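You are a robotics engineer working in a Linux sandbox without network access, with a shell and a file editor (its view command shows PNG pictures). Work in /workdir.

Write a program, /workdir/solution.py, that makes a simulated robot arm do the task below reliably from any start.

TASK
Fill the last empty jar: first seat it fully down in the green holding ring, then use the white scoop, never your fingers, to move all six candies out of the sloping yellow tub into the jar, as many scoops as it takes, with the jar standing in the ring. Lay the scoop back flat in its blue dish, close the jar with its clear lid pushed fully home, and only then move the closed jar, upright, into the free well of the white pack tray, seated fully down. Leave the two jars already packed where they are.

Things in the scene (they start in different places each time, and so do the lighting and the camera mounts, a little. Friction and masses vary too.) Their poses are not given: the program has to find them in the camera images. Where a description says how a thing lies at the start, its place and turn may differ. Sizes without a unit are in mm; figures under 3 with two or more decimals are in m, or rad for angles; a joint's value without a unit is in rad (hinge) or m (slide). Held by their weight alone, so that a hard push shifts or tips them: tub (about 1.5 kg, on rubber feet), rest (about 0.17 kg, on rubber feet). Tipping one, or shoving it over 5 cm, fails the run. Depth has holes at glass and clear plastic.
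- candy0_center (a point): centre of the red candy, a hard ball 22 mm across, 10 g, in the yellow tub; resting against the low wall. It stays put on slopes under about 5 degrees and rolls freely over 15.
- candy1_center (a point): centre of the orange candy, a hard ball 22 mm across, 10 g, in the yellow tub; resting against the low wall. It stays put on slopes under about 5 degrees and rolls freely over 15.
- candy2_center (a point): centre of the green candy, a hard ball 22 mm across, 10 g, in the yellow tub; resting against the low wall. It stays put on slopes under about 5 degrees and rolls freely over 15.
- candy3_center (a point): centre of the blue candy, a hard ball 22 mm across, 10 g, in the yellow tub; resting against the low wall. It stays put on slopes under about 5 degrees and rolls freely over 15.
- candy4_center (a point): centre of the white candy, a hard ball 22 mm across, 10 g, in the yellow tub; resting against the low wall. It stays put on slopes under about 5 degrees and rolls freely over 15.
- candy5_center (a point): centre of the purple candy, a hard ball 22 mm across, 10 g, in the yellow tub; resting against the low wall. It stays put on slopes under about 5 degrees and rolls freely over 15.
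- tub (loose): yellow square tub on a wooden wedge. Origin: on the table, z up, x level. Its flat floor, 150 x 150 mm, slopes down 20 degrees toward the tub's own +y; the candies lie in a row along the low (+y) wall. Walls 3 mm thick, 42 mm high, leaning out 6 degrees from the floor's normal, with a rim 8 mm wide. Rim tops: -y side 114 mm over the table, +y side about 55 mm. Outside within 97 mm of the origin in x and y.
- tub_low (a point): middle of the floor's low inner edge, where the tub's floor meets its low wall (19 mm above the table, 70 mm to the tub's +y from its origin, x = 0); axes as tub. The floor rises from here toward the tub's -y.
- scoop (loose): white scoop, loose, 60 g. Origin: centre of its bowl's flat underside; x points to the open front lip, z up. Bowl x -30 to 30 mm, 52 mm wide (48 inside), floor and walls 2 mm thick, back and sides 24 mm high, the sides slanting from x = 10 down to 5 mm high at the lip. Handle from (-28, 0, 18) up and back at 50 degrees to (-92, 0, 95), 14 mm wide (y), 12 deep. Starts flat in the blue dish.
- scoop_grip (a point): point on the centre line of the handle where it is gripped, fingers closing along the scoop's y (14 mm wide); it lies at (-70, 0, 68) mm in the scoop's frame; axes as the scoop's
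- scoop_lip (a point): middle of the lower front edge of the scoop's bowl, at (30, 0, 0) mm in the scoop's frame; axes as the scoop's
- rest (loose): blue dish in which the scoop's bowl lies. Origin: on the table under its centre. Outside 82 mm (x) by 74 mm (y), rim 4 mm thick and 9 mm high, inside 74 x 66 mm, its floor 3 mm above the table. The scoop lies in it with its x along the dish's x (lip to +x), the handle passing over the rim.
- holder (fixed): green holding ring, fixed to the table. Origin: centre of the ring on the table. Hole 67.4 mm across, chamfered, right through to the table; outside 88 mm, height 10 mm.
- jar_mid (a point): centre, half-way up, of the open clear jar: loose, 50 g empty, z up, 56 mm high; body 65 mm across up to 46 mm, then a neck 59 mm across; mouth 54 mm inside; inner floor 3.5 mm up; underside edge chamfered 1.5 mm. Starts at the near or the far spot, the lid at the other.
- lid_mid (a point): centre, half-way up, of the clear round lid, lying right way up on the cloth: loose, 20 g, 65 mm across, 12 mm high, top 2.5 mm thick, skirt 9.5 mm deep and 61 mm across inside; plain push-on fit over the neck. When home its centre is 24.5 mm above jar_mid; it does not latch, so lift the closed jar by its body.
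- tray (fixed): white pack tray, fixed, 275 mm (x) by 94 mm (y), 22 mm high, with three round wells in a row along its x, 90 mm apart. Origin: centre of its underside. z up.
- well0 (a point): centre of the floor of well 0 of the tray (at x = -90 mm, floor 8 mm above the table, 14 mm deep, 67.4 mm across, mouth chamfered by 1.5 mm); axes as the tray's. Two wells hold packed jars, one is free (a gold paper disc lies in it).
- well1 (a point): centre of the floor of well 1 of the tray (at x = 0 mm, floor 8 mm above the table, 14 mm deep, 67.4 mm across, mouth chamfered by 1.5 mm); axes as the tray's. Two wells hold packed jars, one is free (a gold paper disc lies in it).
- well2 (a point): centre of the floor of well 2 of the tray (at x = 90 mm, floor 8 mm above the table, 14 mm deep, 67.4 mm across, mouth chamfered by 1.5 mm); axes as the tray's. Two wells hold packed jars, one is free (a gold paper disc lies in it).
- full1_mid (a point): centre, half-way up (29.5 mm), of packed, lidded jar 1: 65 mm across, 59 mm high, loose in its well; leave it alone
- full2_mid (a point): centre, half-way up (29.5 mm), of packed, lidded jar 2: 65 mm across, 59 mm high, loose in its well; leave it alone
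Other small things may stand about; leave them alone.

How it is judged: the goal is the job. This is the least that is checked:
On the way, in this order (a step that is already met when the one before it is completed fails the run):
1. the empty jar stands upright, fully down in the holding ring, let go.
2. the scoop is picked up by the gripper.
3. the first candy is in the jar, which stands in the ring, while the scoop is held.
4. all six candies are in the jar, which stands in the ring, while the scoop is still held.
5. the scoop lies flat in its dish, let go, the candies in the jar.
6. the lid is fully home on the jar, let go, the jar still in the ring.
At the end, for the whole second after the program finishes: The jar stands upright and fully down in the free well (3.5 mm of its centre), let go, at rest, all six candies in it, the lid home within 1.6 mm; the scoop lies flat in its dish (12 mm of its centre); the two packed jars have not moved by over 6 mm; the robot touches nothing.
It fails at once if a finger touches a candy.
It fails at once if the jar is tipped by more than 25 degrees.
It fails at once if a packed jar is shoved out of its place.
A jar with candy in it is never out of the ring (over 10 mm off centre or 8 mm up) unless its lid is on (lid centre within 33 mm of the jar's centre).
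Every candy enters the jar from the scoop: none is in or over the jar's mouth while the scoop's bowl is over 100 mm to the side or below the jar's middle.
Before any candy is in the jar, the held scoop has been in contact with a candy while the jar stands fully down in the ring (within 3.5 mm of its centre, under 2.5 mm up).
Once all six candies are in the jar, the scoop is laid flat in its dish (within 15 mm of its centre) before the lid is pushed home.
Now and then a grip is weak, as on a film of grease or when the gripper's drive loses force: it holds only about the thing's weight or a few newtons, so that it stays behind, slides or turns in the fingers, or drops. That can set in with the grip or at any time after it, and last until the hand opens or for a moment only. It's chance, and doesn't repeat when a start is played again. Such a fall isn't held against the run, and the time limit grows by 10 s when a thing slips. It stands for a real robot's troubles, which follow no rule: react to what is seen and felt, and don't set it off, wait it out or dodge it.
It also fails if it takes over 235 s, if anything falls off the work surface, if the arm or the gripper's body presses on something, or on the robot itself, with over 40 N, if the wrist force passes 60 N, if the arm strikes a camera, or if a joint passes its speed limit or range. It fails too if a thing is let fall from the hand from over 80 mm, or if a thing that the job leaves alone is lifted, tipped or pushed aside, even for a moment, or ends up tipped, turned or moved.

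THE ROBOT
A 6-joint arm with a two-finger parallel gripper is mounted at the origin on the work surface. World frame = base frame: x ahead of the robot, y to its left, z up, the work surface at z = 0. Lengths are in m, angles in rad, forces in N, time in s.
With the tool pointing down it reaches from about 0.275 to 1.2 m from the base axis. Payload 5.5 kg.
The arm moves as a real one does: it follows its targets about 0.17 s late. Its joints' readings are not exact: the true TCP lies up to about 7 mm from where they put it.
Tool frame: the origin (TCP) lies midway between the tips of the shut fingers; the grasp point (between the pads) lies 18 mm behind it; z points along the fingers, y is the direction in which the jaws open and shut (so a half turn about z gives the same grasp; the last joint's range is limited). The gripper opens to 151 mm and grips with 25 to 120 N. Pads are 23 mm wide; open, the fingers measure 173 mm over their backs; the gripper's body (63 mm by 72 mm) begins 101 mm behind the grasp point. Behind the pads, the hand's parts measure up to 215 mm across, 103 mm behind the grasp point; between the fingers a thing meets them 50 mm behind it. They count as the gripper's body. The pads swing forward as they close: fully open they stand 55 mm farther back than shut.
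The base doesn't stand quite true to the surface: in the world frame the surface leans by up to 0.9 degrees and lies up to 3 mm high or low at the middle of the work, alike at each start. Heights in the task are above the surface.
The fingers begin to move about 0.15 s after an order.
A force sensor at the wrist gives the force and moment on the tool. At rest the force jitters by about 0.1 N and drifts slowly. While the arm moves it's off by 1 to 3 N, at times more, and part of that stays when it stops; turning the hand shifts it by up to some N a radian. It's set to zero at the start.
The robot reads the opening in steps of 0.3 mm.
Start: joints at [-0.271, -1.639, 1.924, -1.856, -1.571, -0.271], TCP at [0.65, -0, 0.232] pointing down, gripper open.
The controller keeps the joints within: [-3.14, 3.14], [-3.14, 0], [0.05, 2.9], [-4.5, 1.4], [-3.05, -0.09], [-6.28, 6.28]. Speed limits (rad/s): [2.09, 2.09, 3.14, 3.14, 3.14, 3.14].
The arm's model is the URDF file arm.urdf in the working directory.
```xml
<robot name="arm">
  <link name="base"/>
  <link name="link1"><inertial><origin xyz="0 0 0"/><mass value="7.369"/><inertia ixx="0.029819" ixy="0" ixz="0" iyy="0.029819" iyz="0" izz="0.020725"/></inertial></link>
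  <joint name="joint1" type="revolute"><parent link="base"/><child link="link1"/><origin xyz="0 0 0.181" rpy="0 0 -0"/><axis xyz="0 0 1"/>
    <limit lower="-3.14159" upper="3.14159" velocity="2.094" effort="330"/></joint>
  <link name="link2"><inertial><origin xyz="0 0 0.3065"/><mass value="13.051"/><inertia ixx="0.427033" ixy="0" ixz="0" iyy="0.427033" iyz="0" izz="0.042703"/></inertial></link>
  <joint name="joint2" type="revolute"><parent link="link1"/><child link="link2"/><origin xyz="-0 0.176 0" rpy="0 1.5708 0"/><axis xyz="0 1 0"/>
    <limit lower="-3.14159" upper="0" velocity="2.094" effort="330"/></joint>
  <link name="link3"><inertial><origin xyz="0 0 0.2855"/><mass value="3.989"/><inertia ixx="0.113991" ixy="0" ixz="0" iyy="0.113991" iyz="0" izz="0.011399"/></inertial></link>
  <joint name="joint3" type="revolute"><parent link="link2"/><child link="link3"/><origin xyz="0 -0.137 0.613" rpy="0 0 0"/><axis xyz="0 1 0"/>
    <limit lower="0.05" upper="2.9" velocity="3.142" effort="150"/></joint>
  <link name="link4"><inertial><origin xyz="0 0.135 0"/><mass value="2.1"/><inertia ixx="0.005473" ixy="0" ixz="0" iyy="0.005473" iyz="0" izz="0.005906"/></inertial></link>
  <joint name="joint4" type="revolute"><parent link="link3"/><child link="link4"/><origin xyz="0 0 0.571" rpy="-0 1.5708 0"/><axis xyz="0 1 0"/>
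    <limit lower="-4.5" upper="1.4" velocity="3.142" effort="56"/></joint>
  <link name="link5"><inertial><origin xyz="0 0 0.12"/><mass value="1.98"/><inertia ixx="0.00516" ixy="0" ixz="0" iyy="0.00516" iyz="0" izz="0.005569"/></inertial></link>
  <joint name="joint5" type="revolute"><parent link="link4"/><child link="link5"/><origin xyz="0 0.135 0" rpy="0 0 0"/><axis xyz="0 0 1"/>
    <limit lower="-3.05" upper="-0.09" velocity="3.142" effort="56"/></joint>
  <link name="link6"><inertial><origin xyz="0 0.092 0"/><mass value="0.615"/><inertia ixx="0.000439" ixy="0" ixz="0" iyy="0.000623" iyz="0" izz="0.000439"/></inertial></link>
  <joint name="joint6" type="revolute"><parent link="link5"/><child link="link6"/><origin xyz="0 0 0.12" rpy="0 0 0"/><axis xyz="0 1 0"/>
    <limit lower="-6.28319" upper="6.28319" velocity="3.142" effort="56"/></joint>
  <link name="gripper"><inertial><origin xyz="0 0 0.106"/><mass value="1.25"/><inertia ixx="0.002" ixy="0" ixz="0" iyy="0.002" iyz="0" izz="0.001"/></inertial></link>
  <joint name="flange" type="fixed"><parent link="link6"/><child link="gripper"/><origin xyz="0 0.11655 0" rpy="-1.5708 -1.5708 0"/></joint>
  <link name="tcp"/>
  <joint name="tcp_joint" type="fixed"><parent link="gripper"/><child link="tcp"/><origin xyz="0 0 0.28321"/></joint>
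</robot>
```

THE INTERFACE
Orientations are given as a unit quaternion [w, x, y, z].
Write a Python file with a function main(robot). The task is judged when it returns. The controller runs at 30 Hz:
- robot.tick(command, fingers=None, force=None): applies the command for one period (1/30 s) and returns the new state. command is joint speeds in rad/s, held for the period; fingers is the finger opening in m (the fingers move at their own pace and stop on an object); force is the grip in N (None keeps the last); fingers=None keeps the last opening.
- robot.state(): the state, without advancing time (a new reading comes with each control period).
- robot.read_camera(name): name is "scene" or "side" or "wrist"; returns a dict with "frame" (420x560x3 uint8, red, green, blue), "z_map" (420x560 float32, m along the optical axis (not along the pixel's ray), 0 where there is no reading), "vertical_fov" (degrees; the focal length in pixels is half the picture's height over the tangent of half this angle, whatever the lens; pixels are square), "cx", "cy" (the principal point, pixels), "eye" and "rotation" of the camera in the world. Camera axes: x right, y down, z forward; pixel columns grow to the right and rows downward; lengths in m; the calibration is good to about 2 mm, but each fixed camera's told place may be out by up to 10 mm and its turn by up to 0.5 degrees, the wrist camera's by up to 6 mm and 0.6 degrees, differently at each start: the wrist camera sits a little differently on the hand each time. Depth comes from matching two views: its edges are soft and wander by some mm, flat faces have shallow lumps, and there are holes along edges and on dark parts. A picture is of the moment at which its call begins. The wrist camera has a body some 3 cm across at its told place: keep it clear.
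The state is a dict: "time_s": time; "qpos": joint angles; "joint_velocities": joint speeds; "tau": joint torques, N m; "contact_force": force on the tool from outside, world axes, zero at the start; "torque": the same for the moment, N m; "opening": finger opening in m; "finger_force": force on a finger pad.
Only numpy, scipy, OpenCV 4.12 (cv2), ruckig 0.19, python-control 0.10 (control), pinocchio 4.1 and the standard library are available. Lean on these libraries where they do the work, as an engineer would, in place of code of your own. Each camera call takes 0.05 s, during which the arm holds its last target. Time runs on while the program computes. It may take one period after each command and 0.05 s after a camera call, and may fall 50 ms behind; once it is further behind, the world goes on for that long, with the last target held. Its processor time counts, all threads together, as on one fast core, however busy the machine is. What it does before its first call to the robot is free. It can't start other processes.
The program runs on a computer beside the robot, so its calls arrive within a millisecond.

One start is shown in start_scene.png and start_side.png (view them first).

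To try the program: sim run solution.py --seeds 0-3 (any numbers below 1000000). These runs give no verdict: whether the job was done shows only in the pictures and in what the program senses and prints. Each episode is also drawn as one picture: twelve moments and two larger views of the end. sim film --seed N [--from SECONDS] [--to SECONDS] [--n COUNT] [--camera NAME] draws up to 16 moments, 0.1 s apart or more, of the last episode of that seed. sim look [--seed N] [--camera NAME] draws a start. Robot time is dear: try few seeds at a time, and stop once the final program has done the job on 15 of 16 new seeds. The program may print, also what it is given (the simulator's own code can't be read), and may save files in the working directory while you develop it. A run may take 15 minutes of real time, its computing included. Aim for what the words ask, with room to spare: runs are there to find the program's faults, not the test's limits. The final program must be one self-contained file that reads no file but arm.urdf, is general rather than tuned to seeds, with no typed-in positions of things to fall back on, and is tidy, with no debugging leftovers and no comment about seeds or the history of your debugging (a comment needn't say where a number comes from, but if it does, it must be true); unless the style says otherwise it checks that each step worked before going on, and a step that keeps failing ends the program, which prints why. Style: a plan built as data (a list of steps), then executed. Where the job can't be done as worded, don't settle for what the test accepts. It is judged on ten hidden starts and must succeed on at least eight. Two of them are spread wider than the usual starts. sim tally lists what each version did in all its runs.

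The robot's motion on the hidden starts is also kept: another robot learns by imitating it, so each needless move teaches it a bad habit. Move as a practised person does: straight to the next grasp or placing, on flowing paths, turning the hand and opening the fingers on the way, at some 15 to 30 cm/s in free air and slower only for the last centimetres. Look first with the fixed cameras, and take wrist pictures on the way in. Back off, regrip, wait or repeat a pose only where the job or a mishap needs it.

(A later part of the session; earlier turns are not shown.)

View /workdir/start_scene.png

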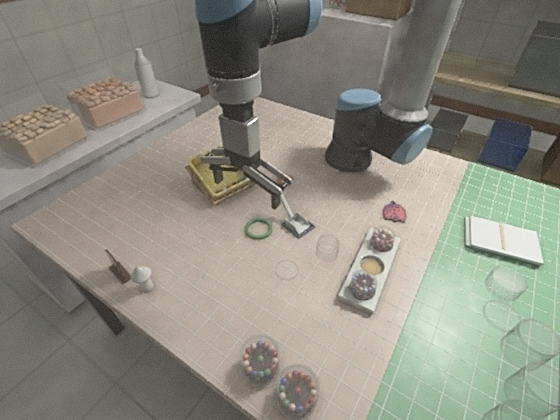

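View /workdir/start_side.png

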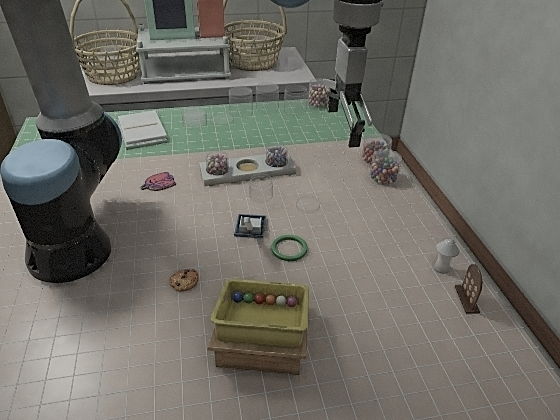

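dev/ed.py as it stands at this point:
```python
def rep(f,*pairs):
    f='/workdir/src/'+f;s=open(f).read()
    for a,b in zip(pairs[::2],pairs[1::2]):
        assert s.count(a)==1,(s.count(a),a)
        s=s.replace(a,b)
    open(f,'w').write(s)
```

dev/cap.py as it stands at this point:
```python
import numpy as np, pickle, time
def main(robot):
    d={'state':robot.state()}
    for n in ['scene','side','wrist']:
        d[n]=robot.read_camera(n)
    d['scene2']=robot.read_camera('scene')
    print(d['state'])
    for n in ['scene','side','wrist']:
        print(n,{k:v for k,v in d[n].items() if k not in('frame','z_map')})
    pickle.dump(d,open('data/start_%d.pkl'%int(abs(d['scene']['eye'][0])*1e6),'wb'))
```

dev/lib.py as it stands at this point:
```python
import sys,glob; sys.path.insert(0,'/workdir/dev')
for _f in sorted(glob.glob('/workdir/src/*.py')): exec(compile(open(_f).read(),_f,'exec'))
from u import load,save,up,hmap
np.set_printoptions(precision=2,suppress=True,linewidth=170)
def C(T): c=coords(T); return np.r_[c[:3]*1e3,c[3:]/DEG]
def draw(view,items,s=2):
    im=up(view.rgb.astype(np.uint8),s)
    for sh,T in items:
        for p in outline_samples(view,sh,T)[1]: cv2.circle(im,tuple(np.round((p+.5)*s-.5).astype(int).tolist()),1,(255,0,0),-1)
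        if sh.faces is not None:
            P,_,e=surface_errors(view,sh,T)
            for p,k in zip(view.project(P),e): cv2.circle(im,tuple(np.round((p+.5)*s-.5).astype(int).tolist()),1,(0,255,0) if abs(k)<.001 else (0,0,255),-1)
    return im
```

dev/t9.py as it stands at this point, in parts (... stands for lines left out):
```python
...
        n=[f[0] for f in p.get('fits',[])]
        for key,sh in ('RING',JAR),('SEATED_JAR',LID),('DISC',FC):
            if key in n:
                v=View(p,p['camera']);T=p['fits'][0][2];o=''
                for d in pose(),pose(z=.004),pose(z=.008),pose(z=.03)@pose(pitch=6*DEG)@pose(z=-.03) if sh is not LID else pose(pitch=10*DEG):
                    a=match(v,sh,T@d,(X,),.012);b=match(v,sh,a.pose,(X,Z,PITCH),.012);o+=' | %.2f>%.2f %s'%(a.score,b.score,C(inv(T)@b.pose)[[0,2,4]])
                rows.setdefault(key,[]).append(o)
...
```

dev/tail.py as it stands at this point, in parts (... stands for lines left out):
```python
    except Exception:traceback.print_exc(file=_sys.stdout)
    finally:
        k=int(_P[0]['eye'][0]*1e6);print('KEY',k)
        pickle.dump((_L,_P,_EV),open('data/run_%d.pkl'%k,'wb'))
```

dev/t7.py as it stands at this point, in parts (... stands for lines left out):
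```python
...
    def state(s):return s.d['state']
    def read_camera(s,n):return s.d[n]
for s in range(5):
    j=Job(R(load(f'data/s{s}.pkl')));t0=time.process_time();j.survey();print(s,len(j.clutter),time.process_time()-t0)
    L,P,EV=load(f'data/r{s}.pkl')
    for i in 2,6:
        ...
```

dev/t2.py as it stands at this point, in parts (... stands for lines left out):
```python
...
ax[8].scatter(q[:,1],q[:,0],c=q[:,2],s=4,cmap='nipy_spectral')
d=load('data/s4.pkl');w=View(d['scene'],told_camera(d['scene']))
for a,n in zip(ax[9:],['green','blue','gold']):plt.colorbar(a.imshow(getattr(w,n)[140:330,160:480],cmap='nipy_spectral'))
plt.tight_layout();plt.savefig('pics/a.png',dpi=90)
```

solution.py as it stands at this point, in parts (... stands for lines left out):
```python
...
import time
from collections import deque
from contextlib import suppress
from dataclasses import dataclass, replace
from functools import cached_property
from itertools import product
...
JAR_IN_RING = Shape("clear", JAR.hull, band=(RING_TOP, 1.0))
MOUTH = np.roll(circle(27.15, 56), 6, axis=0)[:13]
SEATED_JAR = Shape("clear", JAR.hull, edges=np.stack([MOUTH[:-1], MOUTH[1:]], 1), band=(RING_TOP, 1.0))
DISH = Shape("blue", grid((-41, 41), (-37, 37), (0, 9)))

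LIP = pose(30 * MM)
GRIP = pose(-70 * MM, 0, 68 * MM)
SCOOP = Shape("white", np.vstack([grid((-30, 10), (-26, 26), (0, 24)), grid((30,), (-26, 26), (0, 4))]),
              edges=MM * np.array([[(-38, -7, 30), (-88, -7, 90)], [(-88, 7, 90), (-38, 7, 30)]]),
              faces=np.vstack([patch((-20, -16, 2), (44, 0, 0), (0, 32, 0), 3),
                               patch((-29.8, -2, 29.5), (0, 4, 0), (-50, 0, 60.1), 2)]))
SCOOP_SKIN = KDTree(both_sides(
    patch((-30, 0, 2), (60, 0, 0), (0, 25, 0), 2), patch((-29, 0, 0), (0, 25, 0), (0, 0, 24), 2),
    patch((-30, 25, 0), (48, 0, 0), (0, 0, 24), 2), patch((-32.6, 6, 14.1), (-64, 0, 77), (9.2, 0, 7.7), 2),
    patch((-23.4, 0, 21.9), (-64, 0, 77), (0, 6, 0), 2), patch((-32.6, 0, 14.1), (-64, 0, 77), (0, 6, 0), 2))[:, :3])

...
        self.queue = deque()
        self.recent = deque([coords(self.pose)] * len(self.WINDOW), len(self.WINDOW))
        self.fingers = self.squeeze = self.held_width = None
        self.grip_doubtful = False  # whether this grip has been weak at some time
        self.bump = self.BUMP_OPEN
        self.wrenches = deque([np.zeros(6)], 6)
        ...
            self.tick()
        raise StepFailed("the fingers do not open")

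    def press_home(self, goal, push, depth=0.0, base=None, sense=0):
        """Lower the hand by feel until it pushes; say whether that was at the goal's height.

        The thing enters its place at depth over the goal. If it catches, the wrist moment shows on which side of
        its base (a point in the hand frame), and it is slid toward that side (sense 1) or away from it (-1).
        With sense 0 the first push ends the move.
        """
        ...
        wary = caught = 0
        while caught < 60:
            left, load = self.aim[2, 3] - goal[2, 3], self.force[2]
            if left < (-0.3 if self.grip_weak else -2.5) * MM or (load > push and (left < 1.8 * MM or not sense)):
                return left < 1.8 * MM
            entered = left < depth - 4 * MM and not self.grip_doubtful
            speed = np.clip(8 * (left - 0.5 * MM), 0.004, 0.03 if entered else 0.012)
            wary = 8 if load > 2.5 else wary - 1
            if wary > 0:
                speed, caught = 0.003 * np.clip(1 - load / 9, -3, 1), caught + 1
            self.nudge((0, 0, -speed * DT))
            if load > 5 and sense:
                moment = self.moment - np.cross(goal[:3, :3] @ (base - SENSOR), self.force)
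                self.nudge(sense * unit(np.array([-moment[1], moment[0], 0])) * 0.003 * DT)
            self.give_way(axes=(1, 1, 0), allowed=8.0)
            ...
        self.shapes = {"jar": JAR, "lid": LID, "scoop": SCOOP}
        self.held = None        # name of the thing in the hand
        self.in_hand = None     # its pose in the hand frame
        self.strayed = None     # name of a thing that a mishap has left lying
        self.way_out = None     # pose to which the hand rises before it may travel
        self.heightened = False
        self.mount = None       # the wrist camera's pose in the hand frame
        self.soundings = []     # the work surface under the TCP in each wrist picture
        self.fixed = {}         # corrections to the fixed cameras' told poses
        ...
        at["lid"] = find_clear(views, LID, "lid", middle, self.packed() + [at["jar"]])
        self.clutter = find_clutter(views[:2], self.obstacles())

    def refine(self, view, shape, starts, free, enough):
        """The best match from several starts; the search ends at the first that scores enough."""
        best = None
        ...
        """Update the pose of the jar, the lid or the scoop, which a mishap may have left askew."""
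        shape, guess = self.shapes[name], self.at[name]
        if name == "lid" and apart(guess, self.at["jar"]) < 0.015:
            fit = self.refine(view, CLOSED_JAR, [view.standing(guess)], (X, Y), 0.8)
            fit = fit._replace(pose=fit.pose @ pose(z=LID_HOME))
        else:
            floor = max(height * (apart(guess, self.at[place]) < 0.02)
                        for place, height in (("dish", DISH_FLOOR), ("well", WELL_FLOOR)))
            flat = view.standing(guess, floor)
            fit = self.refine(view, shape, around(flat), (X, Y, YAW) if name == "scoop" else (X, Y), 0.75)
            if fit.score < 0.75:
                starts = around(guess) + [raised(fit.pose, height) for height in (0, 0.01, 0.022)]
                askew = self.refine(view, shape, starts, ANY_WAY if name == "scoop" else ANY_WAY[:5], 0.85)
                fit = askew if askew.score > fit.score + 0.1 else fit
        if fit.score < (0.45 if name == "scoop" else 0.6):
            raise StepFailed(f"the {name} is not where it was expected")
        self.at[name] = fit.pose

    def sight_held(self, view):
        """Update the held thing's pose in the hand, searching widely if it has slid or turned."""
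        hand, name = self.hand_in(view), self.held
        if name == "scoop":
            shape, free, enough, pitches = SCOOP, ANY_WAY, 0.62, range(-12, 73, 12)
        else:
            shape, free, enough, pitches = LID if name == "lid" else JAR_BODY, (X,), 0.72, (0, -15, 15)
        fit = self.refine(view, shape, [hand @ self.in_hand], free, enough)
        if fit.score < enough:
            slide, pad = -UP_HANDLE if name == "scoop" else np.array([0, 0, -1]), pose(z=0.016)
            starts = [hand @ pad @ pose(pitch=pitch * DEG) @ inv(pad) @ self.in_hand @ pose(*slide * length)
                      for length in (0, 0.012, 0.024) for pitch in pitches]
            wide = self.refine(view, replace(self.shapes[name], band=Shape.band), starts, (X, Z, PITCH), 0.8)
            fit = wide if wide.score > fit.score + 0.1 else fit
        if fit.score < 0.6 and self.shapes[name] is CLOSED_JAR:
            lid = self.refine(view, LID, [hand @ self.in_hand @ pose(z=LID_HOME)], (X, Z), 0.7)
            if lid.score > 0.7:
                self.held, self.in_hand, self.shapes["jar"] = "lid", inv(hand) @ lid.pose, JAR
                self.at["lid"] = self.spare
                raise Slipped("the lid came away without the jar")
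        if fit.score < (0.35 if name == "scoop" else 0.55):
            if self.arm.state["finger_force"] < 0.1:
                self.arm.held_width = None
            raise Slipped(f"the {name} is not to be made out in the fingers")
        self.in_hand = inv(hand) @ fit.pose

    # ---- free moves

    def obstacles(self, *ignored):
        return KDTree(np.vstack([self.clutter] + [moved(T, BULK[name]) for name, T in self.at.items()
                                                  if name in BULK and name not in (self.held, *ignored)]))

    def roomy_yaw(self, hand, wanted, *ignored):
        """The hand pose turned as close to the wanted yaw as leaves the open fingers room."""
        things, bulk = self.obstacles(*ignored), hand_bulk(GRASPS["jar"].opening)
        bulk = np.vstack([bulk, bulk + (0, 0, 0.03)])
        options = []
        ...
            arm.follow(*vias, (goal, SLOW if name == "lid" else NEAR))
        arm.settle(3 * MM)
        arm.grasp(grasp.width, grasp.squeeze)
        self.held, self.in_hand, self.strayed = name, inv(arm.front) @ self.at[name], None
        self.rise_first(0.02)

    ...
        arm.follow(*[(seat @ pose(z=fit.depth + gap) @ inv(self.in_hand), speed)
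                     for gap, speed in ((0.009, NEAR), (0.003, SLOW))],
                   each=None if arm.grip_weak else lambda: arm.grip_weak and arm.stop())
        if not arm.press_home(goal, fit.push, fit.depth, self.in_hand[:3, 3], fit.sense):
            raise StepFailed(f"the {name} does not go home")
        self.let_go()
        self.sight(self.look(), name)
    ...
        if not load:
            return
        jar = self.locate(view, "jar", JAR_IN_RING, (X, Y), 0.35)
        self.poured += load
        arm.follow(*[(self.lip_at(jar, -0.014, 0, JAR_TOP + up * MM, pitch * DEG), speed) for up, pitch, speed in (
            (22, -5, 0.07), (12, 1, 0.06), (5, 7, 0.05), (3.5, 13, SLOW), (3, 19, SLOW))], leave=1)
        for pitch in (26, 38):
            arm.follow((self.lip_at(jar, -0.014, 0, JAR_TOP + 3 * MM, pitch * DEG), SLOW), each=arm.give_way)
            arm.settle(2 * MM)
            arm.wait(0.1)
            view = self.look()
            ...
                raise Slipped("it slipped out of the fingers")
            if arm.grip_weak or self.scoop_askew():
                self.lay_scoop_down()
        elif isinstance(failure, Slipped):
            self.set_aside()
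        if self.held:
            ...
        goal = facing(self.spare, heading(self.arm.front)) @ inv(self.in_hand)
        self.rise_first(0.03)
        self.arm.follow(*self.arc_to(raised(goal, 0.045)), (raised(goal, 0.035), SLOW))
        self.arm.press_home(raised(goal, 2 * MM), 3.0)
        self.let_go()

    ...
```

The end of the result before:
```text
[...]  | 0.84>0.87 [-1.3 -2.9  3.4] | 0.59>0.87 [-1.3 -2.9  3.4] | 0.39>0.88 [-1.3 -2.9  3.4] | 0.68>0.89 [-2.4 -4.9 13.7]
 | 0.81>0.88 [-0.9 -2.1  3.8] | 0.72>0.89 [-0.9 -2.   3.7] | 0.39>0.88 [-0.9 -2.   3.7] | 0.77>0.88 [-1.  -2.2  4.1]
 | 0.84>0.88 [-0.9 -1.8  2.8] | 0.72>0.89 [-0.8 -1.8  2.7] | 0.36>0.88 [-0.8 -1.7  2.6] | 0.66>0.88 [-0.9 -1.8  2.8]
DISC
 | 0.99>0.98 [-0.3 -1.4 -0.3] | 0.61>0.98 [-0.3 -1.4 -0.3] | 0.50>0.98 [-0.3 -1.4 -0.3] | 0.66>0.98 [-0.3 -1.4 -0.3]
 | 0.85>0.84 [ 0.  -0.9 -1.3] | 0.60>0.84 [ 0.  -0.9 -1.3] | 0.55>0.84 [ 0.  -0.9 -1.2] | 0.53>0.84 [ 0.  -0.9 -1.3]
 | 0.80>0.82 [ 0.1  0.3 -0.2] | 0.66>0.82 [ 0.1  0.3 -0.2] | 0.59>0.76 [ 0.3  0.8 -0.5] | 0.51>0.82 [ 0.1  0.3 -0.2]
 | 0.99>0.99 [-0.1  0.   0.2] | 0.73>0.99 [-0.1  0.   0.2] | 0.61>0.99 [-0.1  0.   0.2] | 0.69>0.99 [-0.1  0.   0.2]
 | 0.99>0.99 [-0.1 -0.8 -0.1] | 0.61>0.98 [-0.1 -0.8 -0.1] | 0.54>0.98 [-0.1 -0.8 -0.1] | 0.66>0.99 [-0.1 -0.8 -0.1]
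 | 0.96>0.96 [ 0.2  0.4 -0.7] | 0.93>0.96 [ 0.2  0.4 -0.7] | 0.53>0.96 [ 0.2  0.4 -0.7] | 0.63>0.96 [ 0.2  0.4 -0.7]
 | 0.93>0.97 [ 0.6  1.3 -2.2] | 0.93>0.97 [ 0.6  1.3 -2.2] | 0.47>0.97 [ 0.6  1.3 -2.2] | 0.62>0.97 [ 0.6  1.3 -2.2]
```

```bash
cd /workdir; sed -i "s/^                v=View(p,p\['camera'\]);T=/                op=[l for l in L if l['time_s']<p['t']][-1]['opening'];h=sh.hull.copy();w=op\/2+float(sys.argv[1])*1e-3;h[:,1]=np.where((h[:,2]>.02)|(sh is LID),h[:,1].clip(-w,w),h[:,1]);isl=sh is LID;sh=Shape('clear',h);v=View(p,p['camera']);T=/; s/if sh is not LID/if not isl/" dev/t9.py; python3 dev/t9.py 0.3 2>&1
```

```text
RING
 | 0.99>0.99 [-0.5 -1.7  0.1] | 0.52>0.98 [-0.5 -1.7  0.1] | 0.51>0.98 [-0.5 -1.7  0.1] | 0.72>0.99 [-0.5 -1.7  0.1]
 | 0.99>0.99 [-0.3 -1.6 -0.6] | 0.54>0.99 [-0.3 -1.6 -0.6] | 0.45>0.99 [-0.3 -1.6 -0.6] | 0.72>0.99 [-0.3 -1.6 -0.6]
 | 0.99>0.99 [-0.2 -1.1 -0.3] | 0.57>0.99 [-0.2 -1.1 -0.3] | 0.51>0.99 [-0.2 -1.1 -0.3] | 0.69>0.99 [-0.2 -1.1 -0.3]
 | 0.99>0.99 [ 0.  -0.8 -1.2] | 0.76>0.99 [ 0.  -0.8 -1.2] | 0.46>0.99 [ 0.  -0.8 -1.2] | 0.68>0.99 [ 0.  -0.8 -1.2]
 | 0.97>0.98 [-0.4 -1.9 -0.1] | 0.50>0.97 [-0.4 -1.9 -0.1] | 0.47>0.97 [-0.4 -1.9 -0.1] | 0.69>0.98 [-0.4 -1.9 -0.1]
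 | 0.98>0.98 [-0.2 -0.9 -0.5] | 0.68>0.98 [-0.2 -0.9 -0.5] | 0.48>0.97 [-0.2 -0.9 -0.5] | 0.64>0.98 [-0.2 -0.9 -0.5]
 | 0.99>0.99 [-0.  -0.5 -0.6] | 0.82>0.99 [-0.  -0.5 -0.6] | 0.46>0.99 [-0.  -0.5 -0.6] | 0.67>0.99 [-0.  -0.5 -0.6]
SEATED_JAR
 | 0.90>0.91 [-0.7 -1.4  0.7] | 0.70>0.90 [-0.7 -1.4  0.7] | 0.38>0.90 [-0.7 -1.4  0.7] | 0.68>0.91 [-0.7 -1.4  0.7]
 | 0.91>0.90 [-0.8 -1.7  1.4] | 0.66>0.90 [-0.8 -1.7  1.4] | 0.41>0.90 [-0.8 -1.7  1.4] | 0.72>0.90 [-0.8 -1.7  1.4]
 | 0.92>0.94 [-0.2 -0.5  0.7] | 0.84>0.94 [-0.2 -0.5  0.7] | 0.41>0.94 [-0.2 -0.5  0.7] | 0.80>0.94 [-0.2 -0.5  0.7]
 | 0.92>0.91 [-0.4 -0.9  2.4] | 0.79>0.91 [-0.4 -0.9  2.4] | 0.24>0.91 [-0.4 -0.9  2.4] | 0.81>0.91 [-0.4 -0.9  2.4]
 | 0.92>0.92 [-0.6 -1.2  0.8] | 0.72>0.92 [-0.6 -1.2  0.8] | 0.39>0.92 [-0.6 -1.2  0.8] | 0.78>0.92 [-0.6 -1.2  0.8]
 | 0.89>0.89 [-0.2 -0.5  1.3] | 0.82>0.89 [-0.2 -0.6  1.3] | 0.39>0.89 [-0.2 -0.6  1.3] | 0.82>0.89 [-0.2 -0.5  1.3]
 | 0.91>0.91 [-0.3 -0.6  1. ] | 0.80>0.91 [-0.3 -0.6  1. ] | 0.37>0.91 [-0.3 -0.6  1. ] | 0.77>0.91 [-0.3 -0.6  1. ]
DISC
 | 0.98>0.97 [-0.2 -1.1 -0.1] | 0.62>0.97 [-0.2 -1.1 -0.1] | 0.53>0.97 [-0.2 -1.1 -0.1] | 0.67>0.97 [-0.2 -1.1 -0.1]
 | 0.83>0.83 [ 0.  -0.7 -1. ] | 0.64>0.83 [ 0.  -0.7 -1. ] | 0.54>0.84 [ 0.  -0.6 -1. ] | 0.53>0.83 [ 0.  -0.7 -1. ]
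 | 0.81>0.82 [0.1 0.6 0.1] | 0.69>0.82 [0.1 0.6 0.1] | 0.61>0.82 [ 0.2  0.7 -0. ] | 0.51>0.82 [0.1 0.6 0.1]
 | 0.99>0.99 [-0.   0.1  0.3] | 0.72>0.99 [-0.1  0.2  0.4] | 0.60>0.99 [-0.1  0.2  0.4] | 0.69>0.99 [-0.1  0.2  0.4]
 | 0.99>0.98 [-0.1 -0.7  0.1] | 0.62>0.98 [-0.1 -0.7  0.1] | 0.54>0.98 [-0.1 -0.7  0.1] | 0.68>0.98 [-0.1 -0.7  0.1]
 | 0.95>0.96 [ 0.2  0.8 -0.4] | 0.89>0.96 [ 0.2  0.8 -0.4] | 0.56>0.96 [ 0.2  0.8 -0.4] | 0.63>0.96 [ 0.2  0.8 -0.4]
 | 0.92>0.97 [ 0.7  1.3 -2.4] | 0.94>0.97 [ 0.7  1.3 -2.4] | 0.51>0.97 [ 0.7  1.3 -2.4] | 0.62>0.97 [ 0.7  1.3 -2.4]
```

```bash
cd /workdir/dev; python3 - <<'E'
from ed import rep
s=open('/workdir/src/f_job.py').read()
a=s.index('    def sight_held(');b=s.index('    # ---- free moves')
s=s[:a]+'''    def sight_held(self, view):
        """Update the held thing's pose in the hand, searching widely if it has slid or turned."""
        arm, hand, name = self.arm, self.hand_in(view), self.held

        def slipped(way, pitches):
            pad = pose(z=0.016)
            return [hand @ pad @ pose(pitch=pitch * DEG) @ inv(pad) @ self.in_hand @ pose(*way * length)
                    for length in (0, 0.012, 0.024) for pitch in pitches]

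        if name == "scoop":
            fit = self.refine(view, SCOOP, [hand @ self.in_hand], ANY_WAY)
            if fit.score < 0.62:
                wide = self.refine(view, SCOOP, slipped(-UP_HANDLE, range(-12, 73, 12)), (X, Z, PITCH), 0.75)
                fit = wide if wide.score > fit.score else fit
        else:
            shape = pinched(self.shapes[name], arm.state["opening"])
            fit = self.refine(view, shape, [hand @ self.in_hand], (X,))
            wide = self.refine(view, shape, slipped(-np.eye(3)[Z], (0, -15, 15)), (X, Z, PITCH), 0.75)
            if wide.score > fit.score + (0.02 if arm.grip_doubtful else 0.06):
                fit = wide
            elif name == "jar":
                fit = fit._replace(pose=self.refine(view, JAR_BODY, [fit.pose], (X,)).pose)
        if fit.score < 0.6 and self.shapes[name] is CLOSED_JAR:
            lid = self.refine(view, LID, [hand @ self.in_hand @ pose(z=LID_HOME)], (X, Z))
            if lid.score > 0.7:
                self.held, self.in_hand, self.shapes["jar"] = "lid", inv(hand) @ lid.pose, JAR
                self.at["lid"] = self.spare
                raise Slipped("the lid came away without the jar")
        if fit.score < (0.35 if name == "scoop" else 0.55):
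            if arm.state["finger_force"] < 0.1:
                arm.held_width = None
            raise Slipped(f"the {name} is not to be made out in the fingers")
        self.in_hand, arm.grip_doubtful = inv(hand) @ fit.pose, arm.grip_weak

'''+s[b:]
a=s.index('        self.poured += load');b=s.index('        for pitch in (26, 38)')
s=s[:a]+'''        self.poured += load
        for up, pitch, speed in ((22, -5, 0.07), (12, 1, 0.06), (5, 7, 0.05), (3.5, 13, SLOW), (3, 19, SLOW)):
            arm.follow((self.lip_at(jar, -0.014, 0, JAR_TOP + up * MM, pitch * DEG), speed), leave=1, each=arm.give_way)
            if arm.grip_doubtful and not arm.grip_weak:
                self.sight_held(self.look())
'''+s[b:]
open('/workdir/src/f_job.py','w').write(s)
rep('f_job.py',"starts, free, enough):","starts, free, enough=1.0):",
'''            fit = self.refine(view, shape, around(flat), (X, Y, YAW) if name == "scoop" else (X, Y), 0.75)
            if fit.score < 0.75:''','''            free, enough = ((X, Y, YAW), 0.66) if name == "scoop" else ((X, Y), 0.75)
            fit = self.refine(view, shape, around(flat), free, enough)
            if fit.score < enough:''','''starts, ANY_WAY if name == "scoop" else ANY_WAY[:5], 0.85)''','''starts, free + (Z, ROLL, PITCH), enough + 0.1)''',"[view.standing(guess)], (X, Y), 0.8)","[view.standing(guess)], (X, Y))",
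"fit.push, fit.depth, self.in_hand[:3, 3], fit.sense):\n","self.in_hand, fit.push, fit.depth, fit.sense):\n            self.misses += 1\n","raised(goal, 2 * MM), 3.0)","raised(goal, 2 * MM), self.in_hand, 3.0)",
"        elif isinstance(failure, Slipped):","        elif isinstance(failure, Slipped) or self.misses > 1:",
"        self.held, self.in_hand, self.strayed = name, inv(arm.front) @ self.at[name], None","        self.held, self.in_hand = name, inv(arm.front) @ self.at[name]\n        self.strayed, self.misses = None, 0",
"        self.heightened = False\n","","        self.strayed = None     #","        self.misses = 0         # how often it has failed to go home with this grip\n        self.heightened = False\n        self.strayed = None     #")
rep('e_arm.py',"goal, push, depth=0.0, base=None, sense=0","goal, in_hand, push, depth=0.0, sense=0","its base (a point in the hand frame), and","its base, and",
"(left < 1.8 * MM or","(left < 2.6 * MM or","return left < 1.8 * MM","return left < 2.6 * MM","self.nudge((0, 0, -speed * DT))","self.nudge(-(goal @ in_hand)[:3, Z] * speed * DT)","(base - SENSOR)","(in_hand[:3, 3] - SENSOR)",
"# whether this grip has been weak at some time","# whether the grip has been weak since the thing was last sighted")
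rep('b_models.py','''DISH = Shape("blue", grid((-41, 41), (-37, 37), (0, 9)))
''','''DISH = Shape("blue", grid((-41, 41), (-37, 37), (0, 9)))


def pinched(shape, opening):
    """The whole outline of a jar or lid as it shows between the pads, into which its top sinks."""
    hull, half = shape.hull.copy(), opening / 2 + 0.3 * MM
    top = hull[:, 2] > hull[:, 2].max() - 0.03
    hull[top, 1] = hull[top, 1].clip(-half, half)
    return Shape(shape.cue, hull)

''')
rep('a_head.py',"dataclass, replace","dataclass")
E
cd ..; cat src/*.py > solution.py; python3 -m pyflakes solution.py
cat > dev/cap.py <<'E'
import pickle
def main(robot):
    d={'state':robot.state()}
    for n in ['scene','side','wrist']: d[n]=robot.read_camera(n)
    k=int(d['scene']['eye'][0]*1e6);print('KEY',k);pickle.dump(d,open('data/run_%d.pkl'%k,'wb'))
E
sim run dev/cap.py --seeds 100-135 | awk '/^seed [0-9]+:/{s=$2;sub(":","",s)} /KEY/{print "mv data/run_"$2".pkl data/s"s".pkl"}' | sh
cat > dev/t10.py <<'E'
import lib
from lib import *
import matplotlib; matplotlib.use('Agg'); import matplotlib.pyplot as plt
class R:
    def __init__(s,d):s.d=d
    def state(s):return s.d['state']
    def read_camera(s,n):return s.d[n]
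S=dict(ring=RING,tub=TUB,dish=DISH,well=DISC,jar=JAR,lid=LID)
fig,ax=plt.subplots(9,4,figsize=(20,24))
for s,a in zip(range(100,136),ax.ravel()):
    j=Job(R(load(f'data/s{s}.pkl')));j.arm.keep_moving=lambda:None
    try:j.survey()
    except StepFailed as e:print(s,'FAIL',e);continue
    V=j.look_around();o=''
    for k,sh in S.items():
        M=[match(v,sh,j.at[k],(X,Y),.012) for v in V];b=max(M,key=lambda m:m.outline);o+=' %s %s/%d'%(k[:2],''.join(str(min(9,int(m.outline*10))) for m in M),apart(b.pose,j.at[k])*1e3)
    hs=sorted(handle_support(V,j.at['dish']@pose(yaw=k*np.pi/2)) for k in range(4))
    k=j.obstacles();a.plot(-k.data[:,1],k.data[:,0],'k,');a.set_aspect(1);a.set_title(s);a.set_xlim(-.55,.55);a.set_ylim(.25,.9);rs=[]
    for name,place in ('jar','ring'),('lid','jar'),('jar','well'):
        seat=j.seat(place);g=GRASPS[name];h=facing(j.at[name],heading(seat))@g.hand
        j.arm.halt(j.roomy_yaw(h,heading(h),name) if place!='well' else facing(h,last));j.held=name;j.in_hand=inv(g.hand);j.rise_first(.02);last=heading(seat)
        h=j.shy(raised(seat@g.hand,FITS[place].look_from));v=j.arc_to(raised(h,.022))
        j.arm.plan(*v,(h,NEAR),(raised(seat@g.hand,FITS[place].depth+.009),NEAR),(seat@g.hand,SLOW));Q=np.array(list(j.arm.recent)+list(j.arm.queue)+[j.arm.queue[-1]]*11);Q=np.stack([np.convolve(c,Arm.WINDOW,'valid') for c in Q.T],1)
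        k=j.obstacles('ring','tray','jar','lid');b=np.vstack([hand_bulk(.085),moved(j.in_hand,BULK[name])]);rs.append(round(1e3*min(k.query(moved(pose(*q),b))[0].min() for q in Q)))
        if place!='well':j.at[name]=seat
        j.held=None
        if name=='lid':del j.at['lid']
    print(s,o,'hs %.1f %.1f'%(hs[-1],hs[-2]),'yaw',round(heading(j.at['dish'])/DEG),round(heading(j.at['tub'])/DEG),'room',rs,'ring-dish',round(apart(j.at['ring'],j.at['dish'])*1e3))
plt.tight_layout();plt.savefig('pics/a.png',dpi=75)
E
python3 dev/t10.py 2>&1
```

View /workdir/pics/a.png

```text
100  ri 999/0 tu 864/4 di 495/1 we 670/3 ja 999/0 li 998/0 hs 0.9 -2.0 yaw 71 78 room [72, 34, 24] ring-dish 208
101  ri 889/0 tu 674/3 di 496/3 we 979/4 ja 999/2 li 997/3 hs 1.5 -1.8 yaw 83 99 room [44, 30, 25] ring-dish 228
102  ri 999/0 tu 765/5 di 586/1 we 989/2 ja 997/1 li 999/1 hs 1.6 -2.2 yaw 73 99 room [35, 37, 25] ring-dish 169
103  ri 999/0 tu 445/0 di 475/3 we 678/0 ja 999/2 li 999/0 hs 2.0 -1.2 yaw 91 105 room [50, 57, 24] ring-dish 142
104  ri 999/0 tu 554/3 di 575/7 we 969/0 ja 999/1 li 999/1 hs 1.6 -1.0 yaw 92 58 room [24, 34, 25] ring-dish 190
105  ri 688/0 tu 973/3 di 667/3 we 789/0 ja 999/0 li 999/1 hs 2.4 -2.8 yaw 91 92 room [16, 26, 24] ring-dish 149
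106  ri 999/0 tu 653/8 di 676/3 we 672/1 ja 999/1 li 996/1 hs 1.4 -1.0 yaw 100 89 room [97, 59, 24] ring-dish 237
107  ri 999/0 tu 664/4 di 485/1 we 660/1 ja 999/2 li 999/1 hs 1.1 -2.0 yaw 82 115 room [51, 85, 24] ring-dish 153
108  ri 989/0 tu 674/3 di 676/0 we 769/0 ja 999/0 li 999/1 hs 0.4 -2.0 yaw 78 80 room [27, 42, 24] ring-dish 267
109  ri 999/0 tu 573/2 di 495/0 we 979/0 ja 999/0 li 999/2 hs 0.8 -1.0 yaw 79 93 room [84, 125, 25] ring-dish 202
110  ri 999/0 tu 477/4 di 555/5 we 989/3 ja 999/1 li 999/2 hs 1.4 -0.8 yaw 81 123 room [47, 56, 23] ring-dish 143
111  ri 999/0 tu 467/0 di 485/1 we 979/2 ja 998/2 li 999/3 hs 1.1 -1.0 yaw 73 107 room [42, 92, 25] ring-dish 250
112  ri 999/0 tu 873/5 di 676/5 we 969/0 ja 999/0 li 999/1 hs 1.4 -1.0 yaw 95 69 room [107, 50, 25] ring-dish 189
113  ri 999/0 tu 664/2 di 474/5 we 978/3 ja 999/2 li 991/0 hs 1.0 -1.0 yaw 84 84 room [93, 66, 25] ring-dish 279
114  ri 969/0 tu 745/0 di 686/2 we 662/1 ja 999/2 li 999/2 hs 0.4 -2.0 yaw 86 110 room [21, 22, 17] ring-dish 128
115  ri 999/0 tu 847/5 di 583/0 we 570/1 ja 999/1 li 999/1 hs 0.9 -1.0 yaw 82 95 room [71, 83, 22] ring-dish 180
116  ri 959/0 tu 275/5 di 575/6 we 999/1 ja 998/1 li 991/2 hs 2.2 -2.0 yaw 101 109 room [31, 38, 25] ring-dish 246
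117  ri 999/0 tu 845/3 di 788/1 we 692/2 ja 999/1 li 997/1 hs 1.9 -1.8 yaw 75 99 room [43, 24, 25] ring-dish 121
118  ri 989/0 tu 884/6 di 566/2 we 959/2 ja 997/2 li 999/0 hs 1.4 -1.0 yaw 98 76 room [48, 82, 25] ring-dish 160
119  ri 999/0 tu 575/2 di 385/3 we 665/0 ja 999/1 li 999/2 hs 1.0 -1.9 yaw 101 76 room [65, 41, 24] ring-dish 203
120  ri 999/0 tu 774/6 di 395/1 we 689/0 ja 996/0 li 999/1 hs 1.1 -1.4 yaw 72 67 room [45, 62, 24] ring-dish 134
121  ri 999/0 tu 534/4 di 676/3 we 779/0 ja 990/1 li 999/1 hs 2.5 -2.0 yaw 96 79 room [41, 44, 19] ring-dish 257
122  ri 979/0 tu 963/1 di 666/0 we 768/0 ja 999/1 li 999/1 hs 1.4 -1.2 yaw 81 79 room [49, 24, 24] ring-dish 140
123  ri 979/0 tu 664/4 di 767/4 we 688/0 ja 996/1 li 999/0 hs 2.5 -2.4 yaw 96 73 room [18, 22, 18] ring-dish 163
124  ri 999/0 tu 574/1 di 576/6 we 669/0 ja 993/0 li 999/1 hs 2.0 -1.0 yaw 100 73 room [26, 115, 22] ring-dish 228
125  ri 999/0 tu 773/5 di 576/5 we 789/0 ja 999/1 li 992/0 hs 1.5 -2.1 yaw 97 73 room [82, 42, 23] ring-dish 162
126  ri 979/0 tu 553/4 di 676/5 we 773/2 ja 999/0 li 999/3 hs 1.5 -1.0 yaw 104 99 room [56, 36, 21] ring-dish 189
127  ri 999/0 tu 774/3 di 598/1 we 581/2 ja 993/0 li 999/2 hs 1.5 -2.6 yaw 78 95 room [123, 60, 24] ring-dish 207
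128  ri 999/0 tu 664/5 di 463/1 we 670/3 ja 999/2 li 997/1 hs 2.0 -1.0 yaw 101 89 room [54, 27, 20] ring-dish 134
129  ri 999/0 tu 774/8 di 196/0 we 580/1 ja 999/3 li 994/1 hs 2.0 -1.5 yaw 86 108 room [42, 41, 24] ring-dish 131
130  ri 969/0 tu 763/3 di 565/5 we 969/2 ja 992/0 li 999/2 hs 0.5 -1.0 yaw 84 88 room [28, 82, 25] ring-dish 153
131  ri 979/0 tu 647/0 di 397/1 we 689/0 ja 993/1 li 999/2 hs 2.1 -2.8 yaw 70 75 room [29, 26, 22] ring-dish 139
132  ri 999/0 tu 763/6 di 466/1 we 670/4 ja 999/0 li 999/1 hs 1.4 -1.0 yaw 73 95 room [104, 70, 17] ring-dish 195
133  ri 999/0 tu 675/2 di 585/3 we 678/0 ja 999/0 li 993/1 hs 2.4 -2.0 yaw 83 82 room [73, 31, 21] ring-dish 275
134  ri 999/0 tu 856/2 di 597/0 we 689/0 ja 992/0 li 999/1 hs 2.5 -2.8 yaw 76 87 room [44, 18, 22] ring-dish 127
135  ri 989/0 tu 656/2 di 476/5 we 988/1 ja 999/1 li 999/1 hs 2.5 -2.8 yaw 89 107 room [34, 24, 25] ring-dish 136
```

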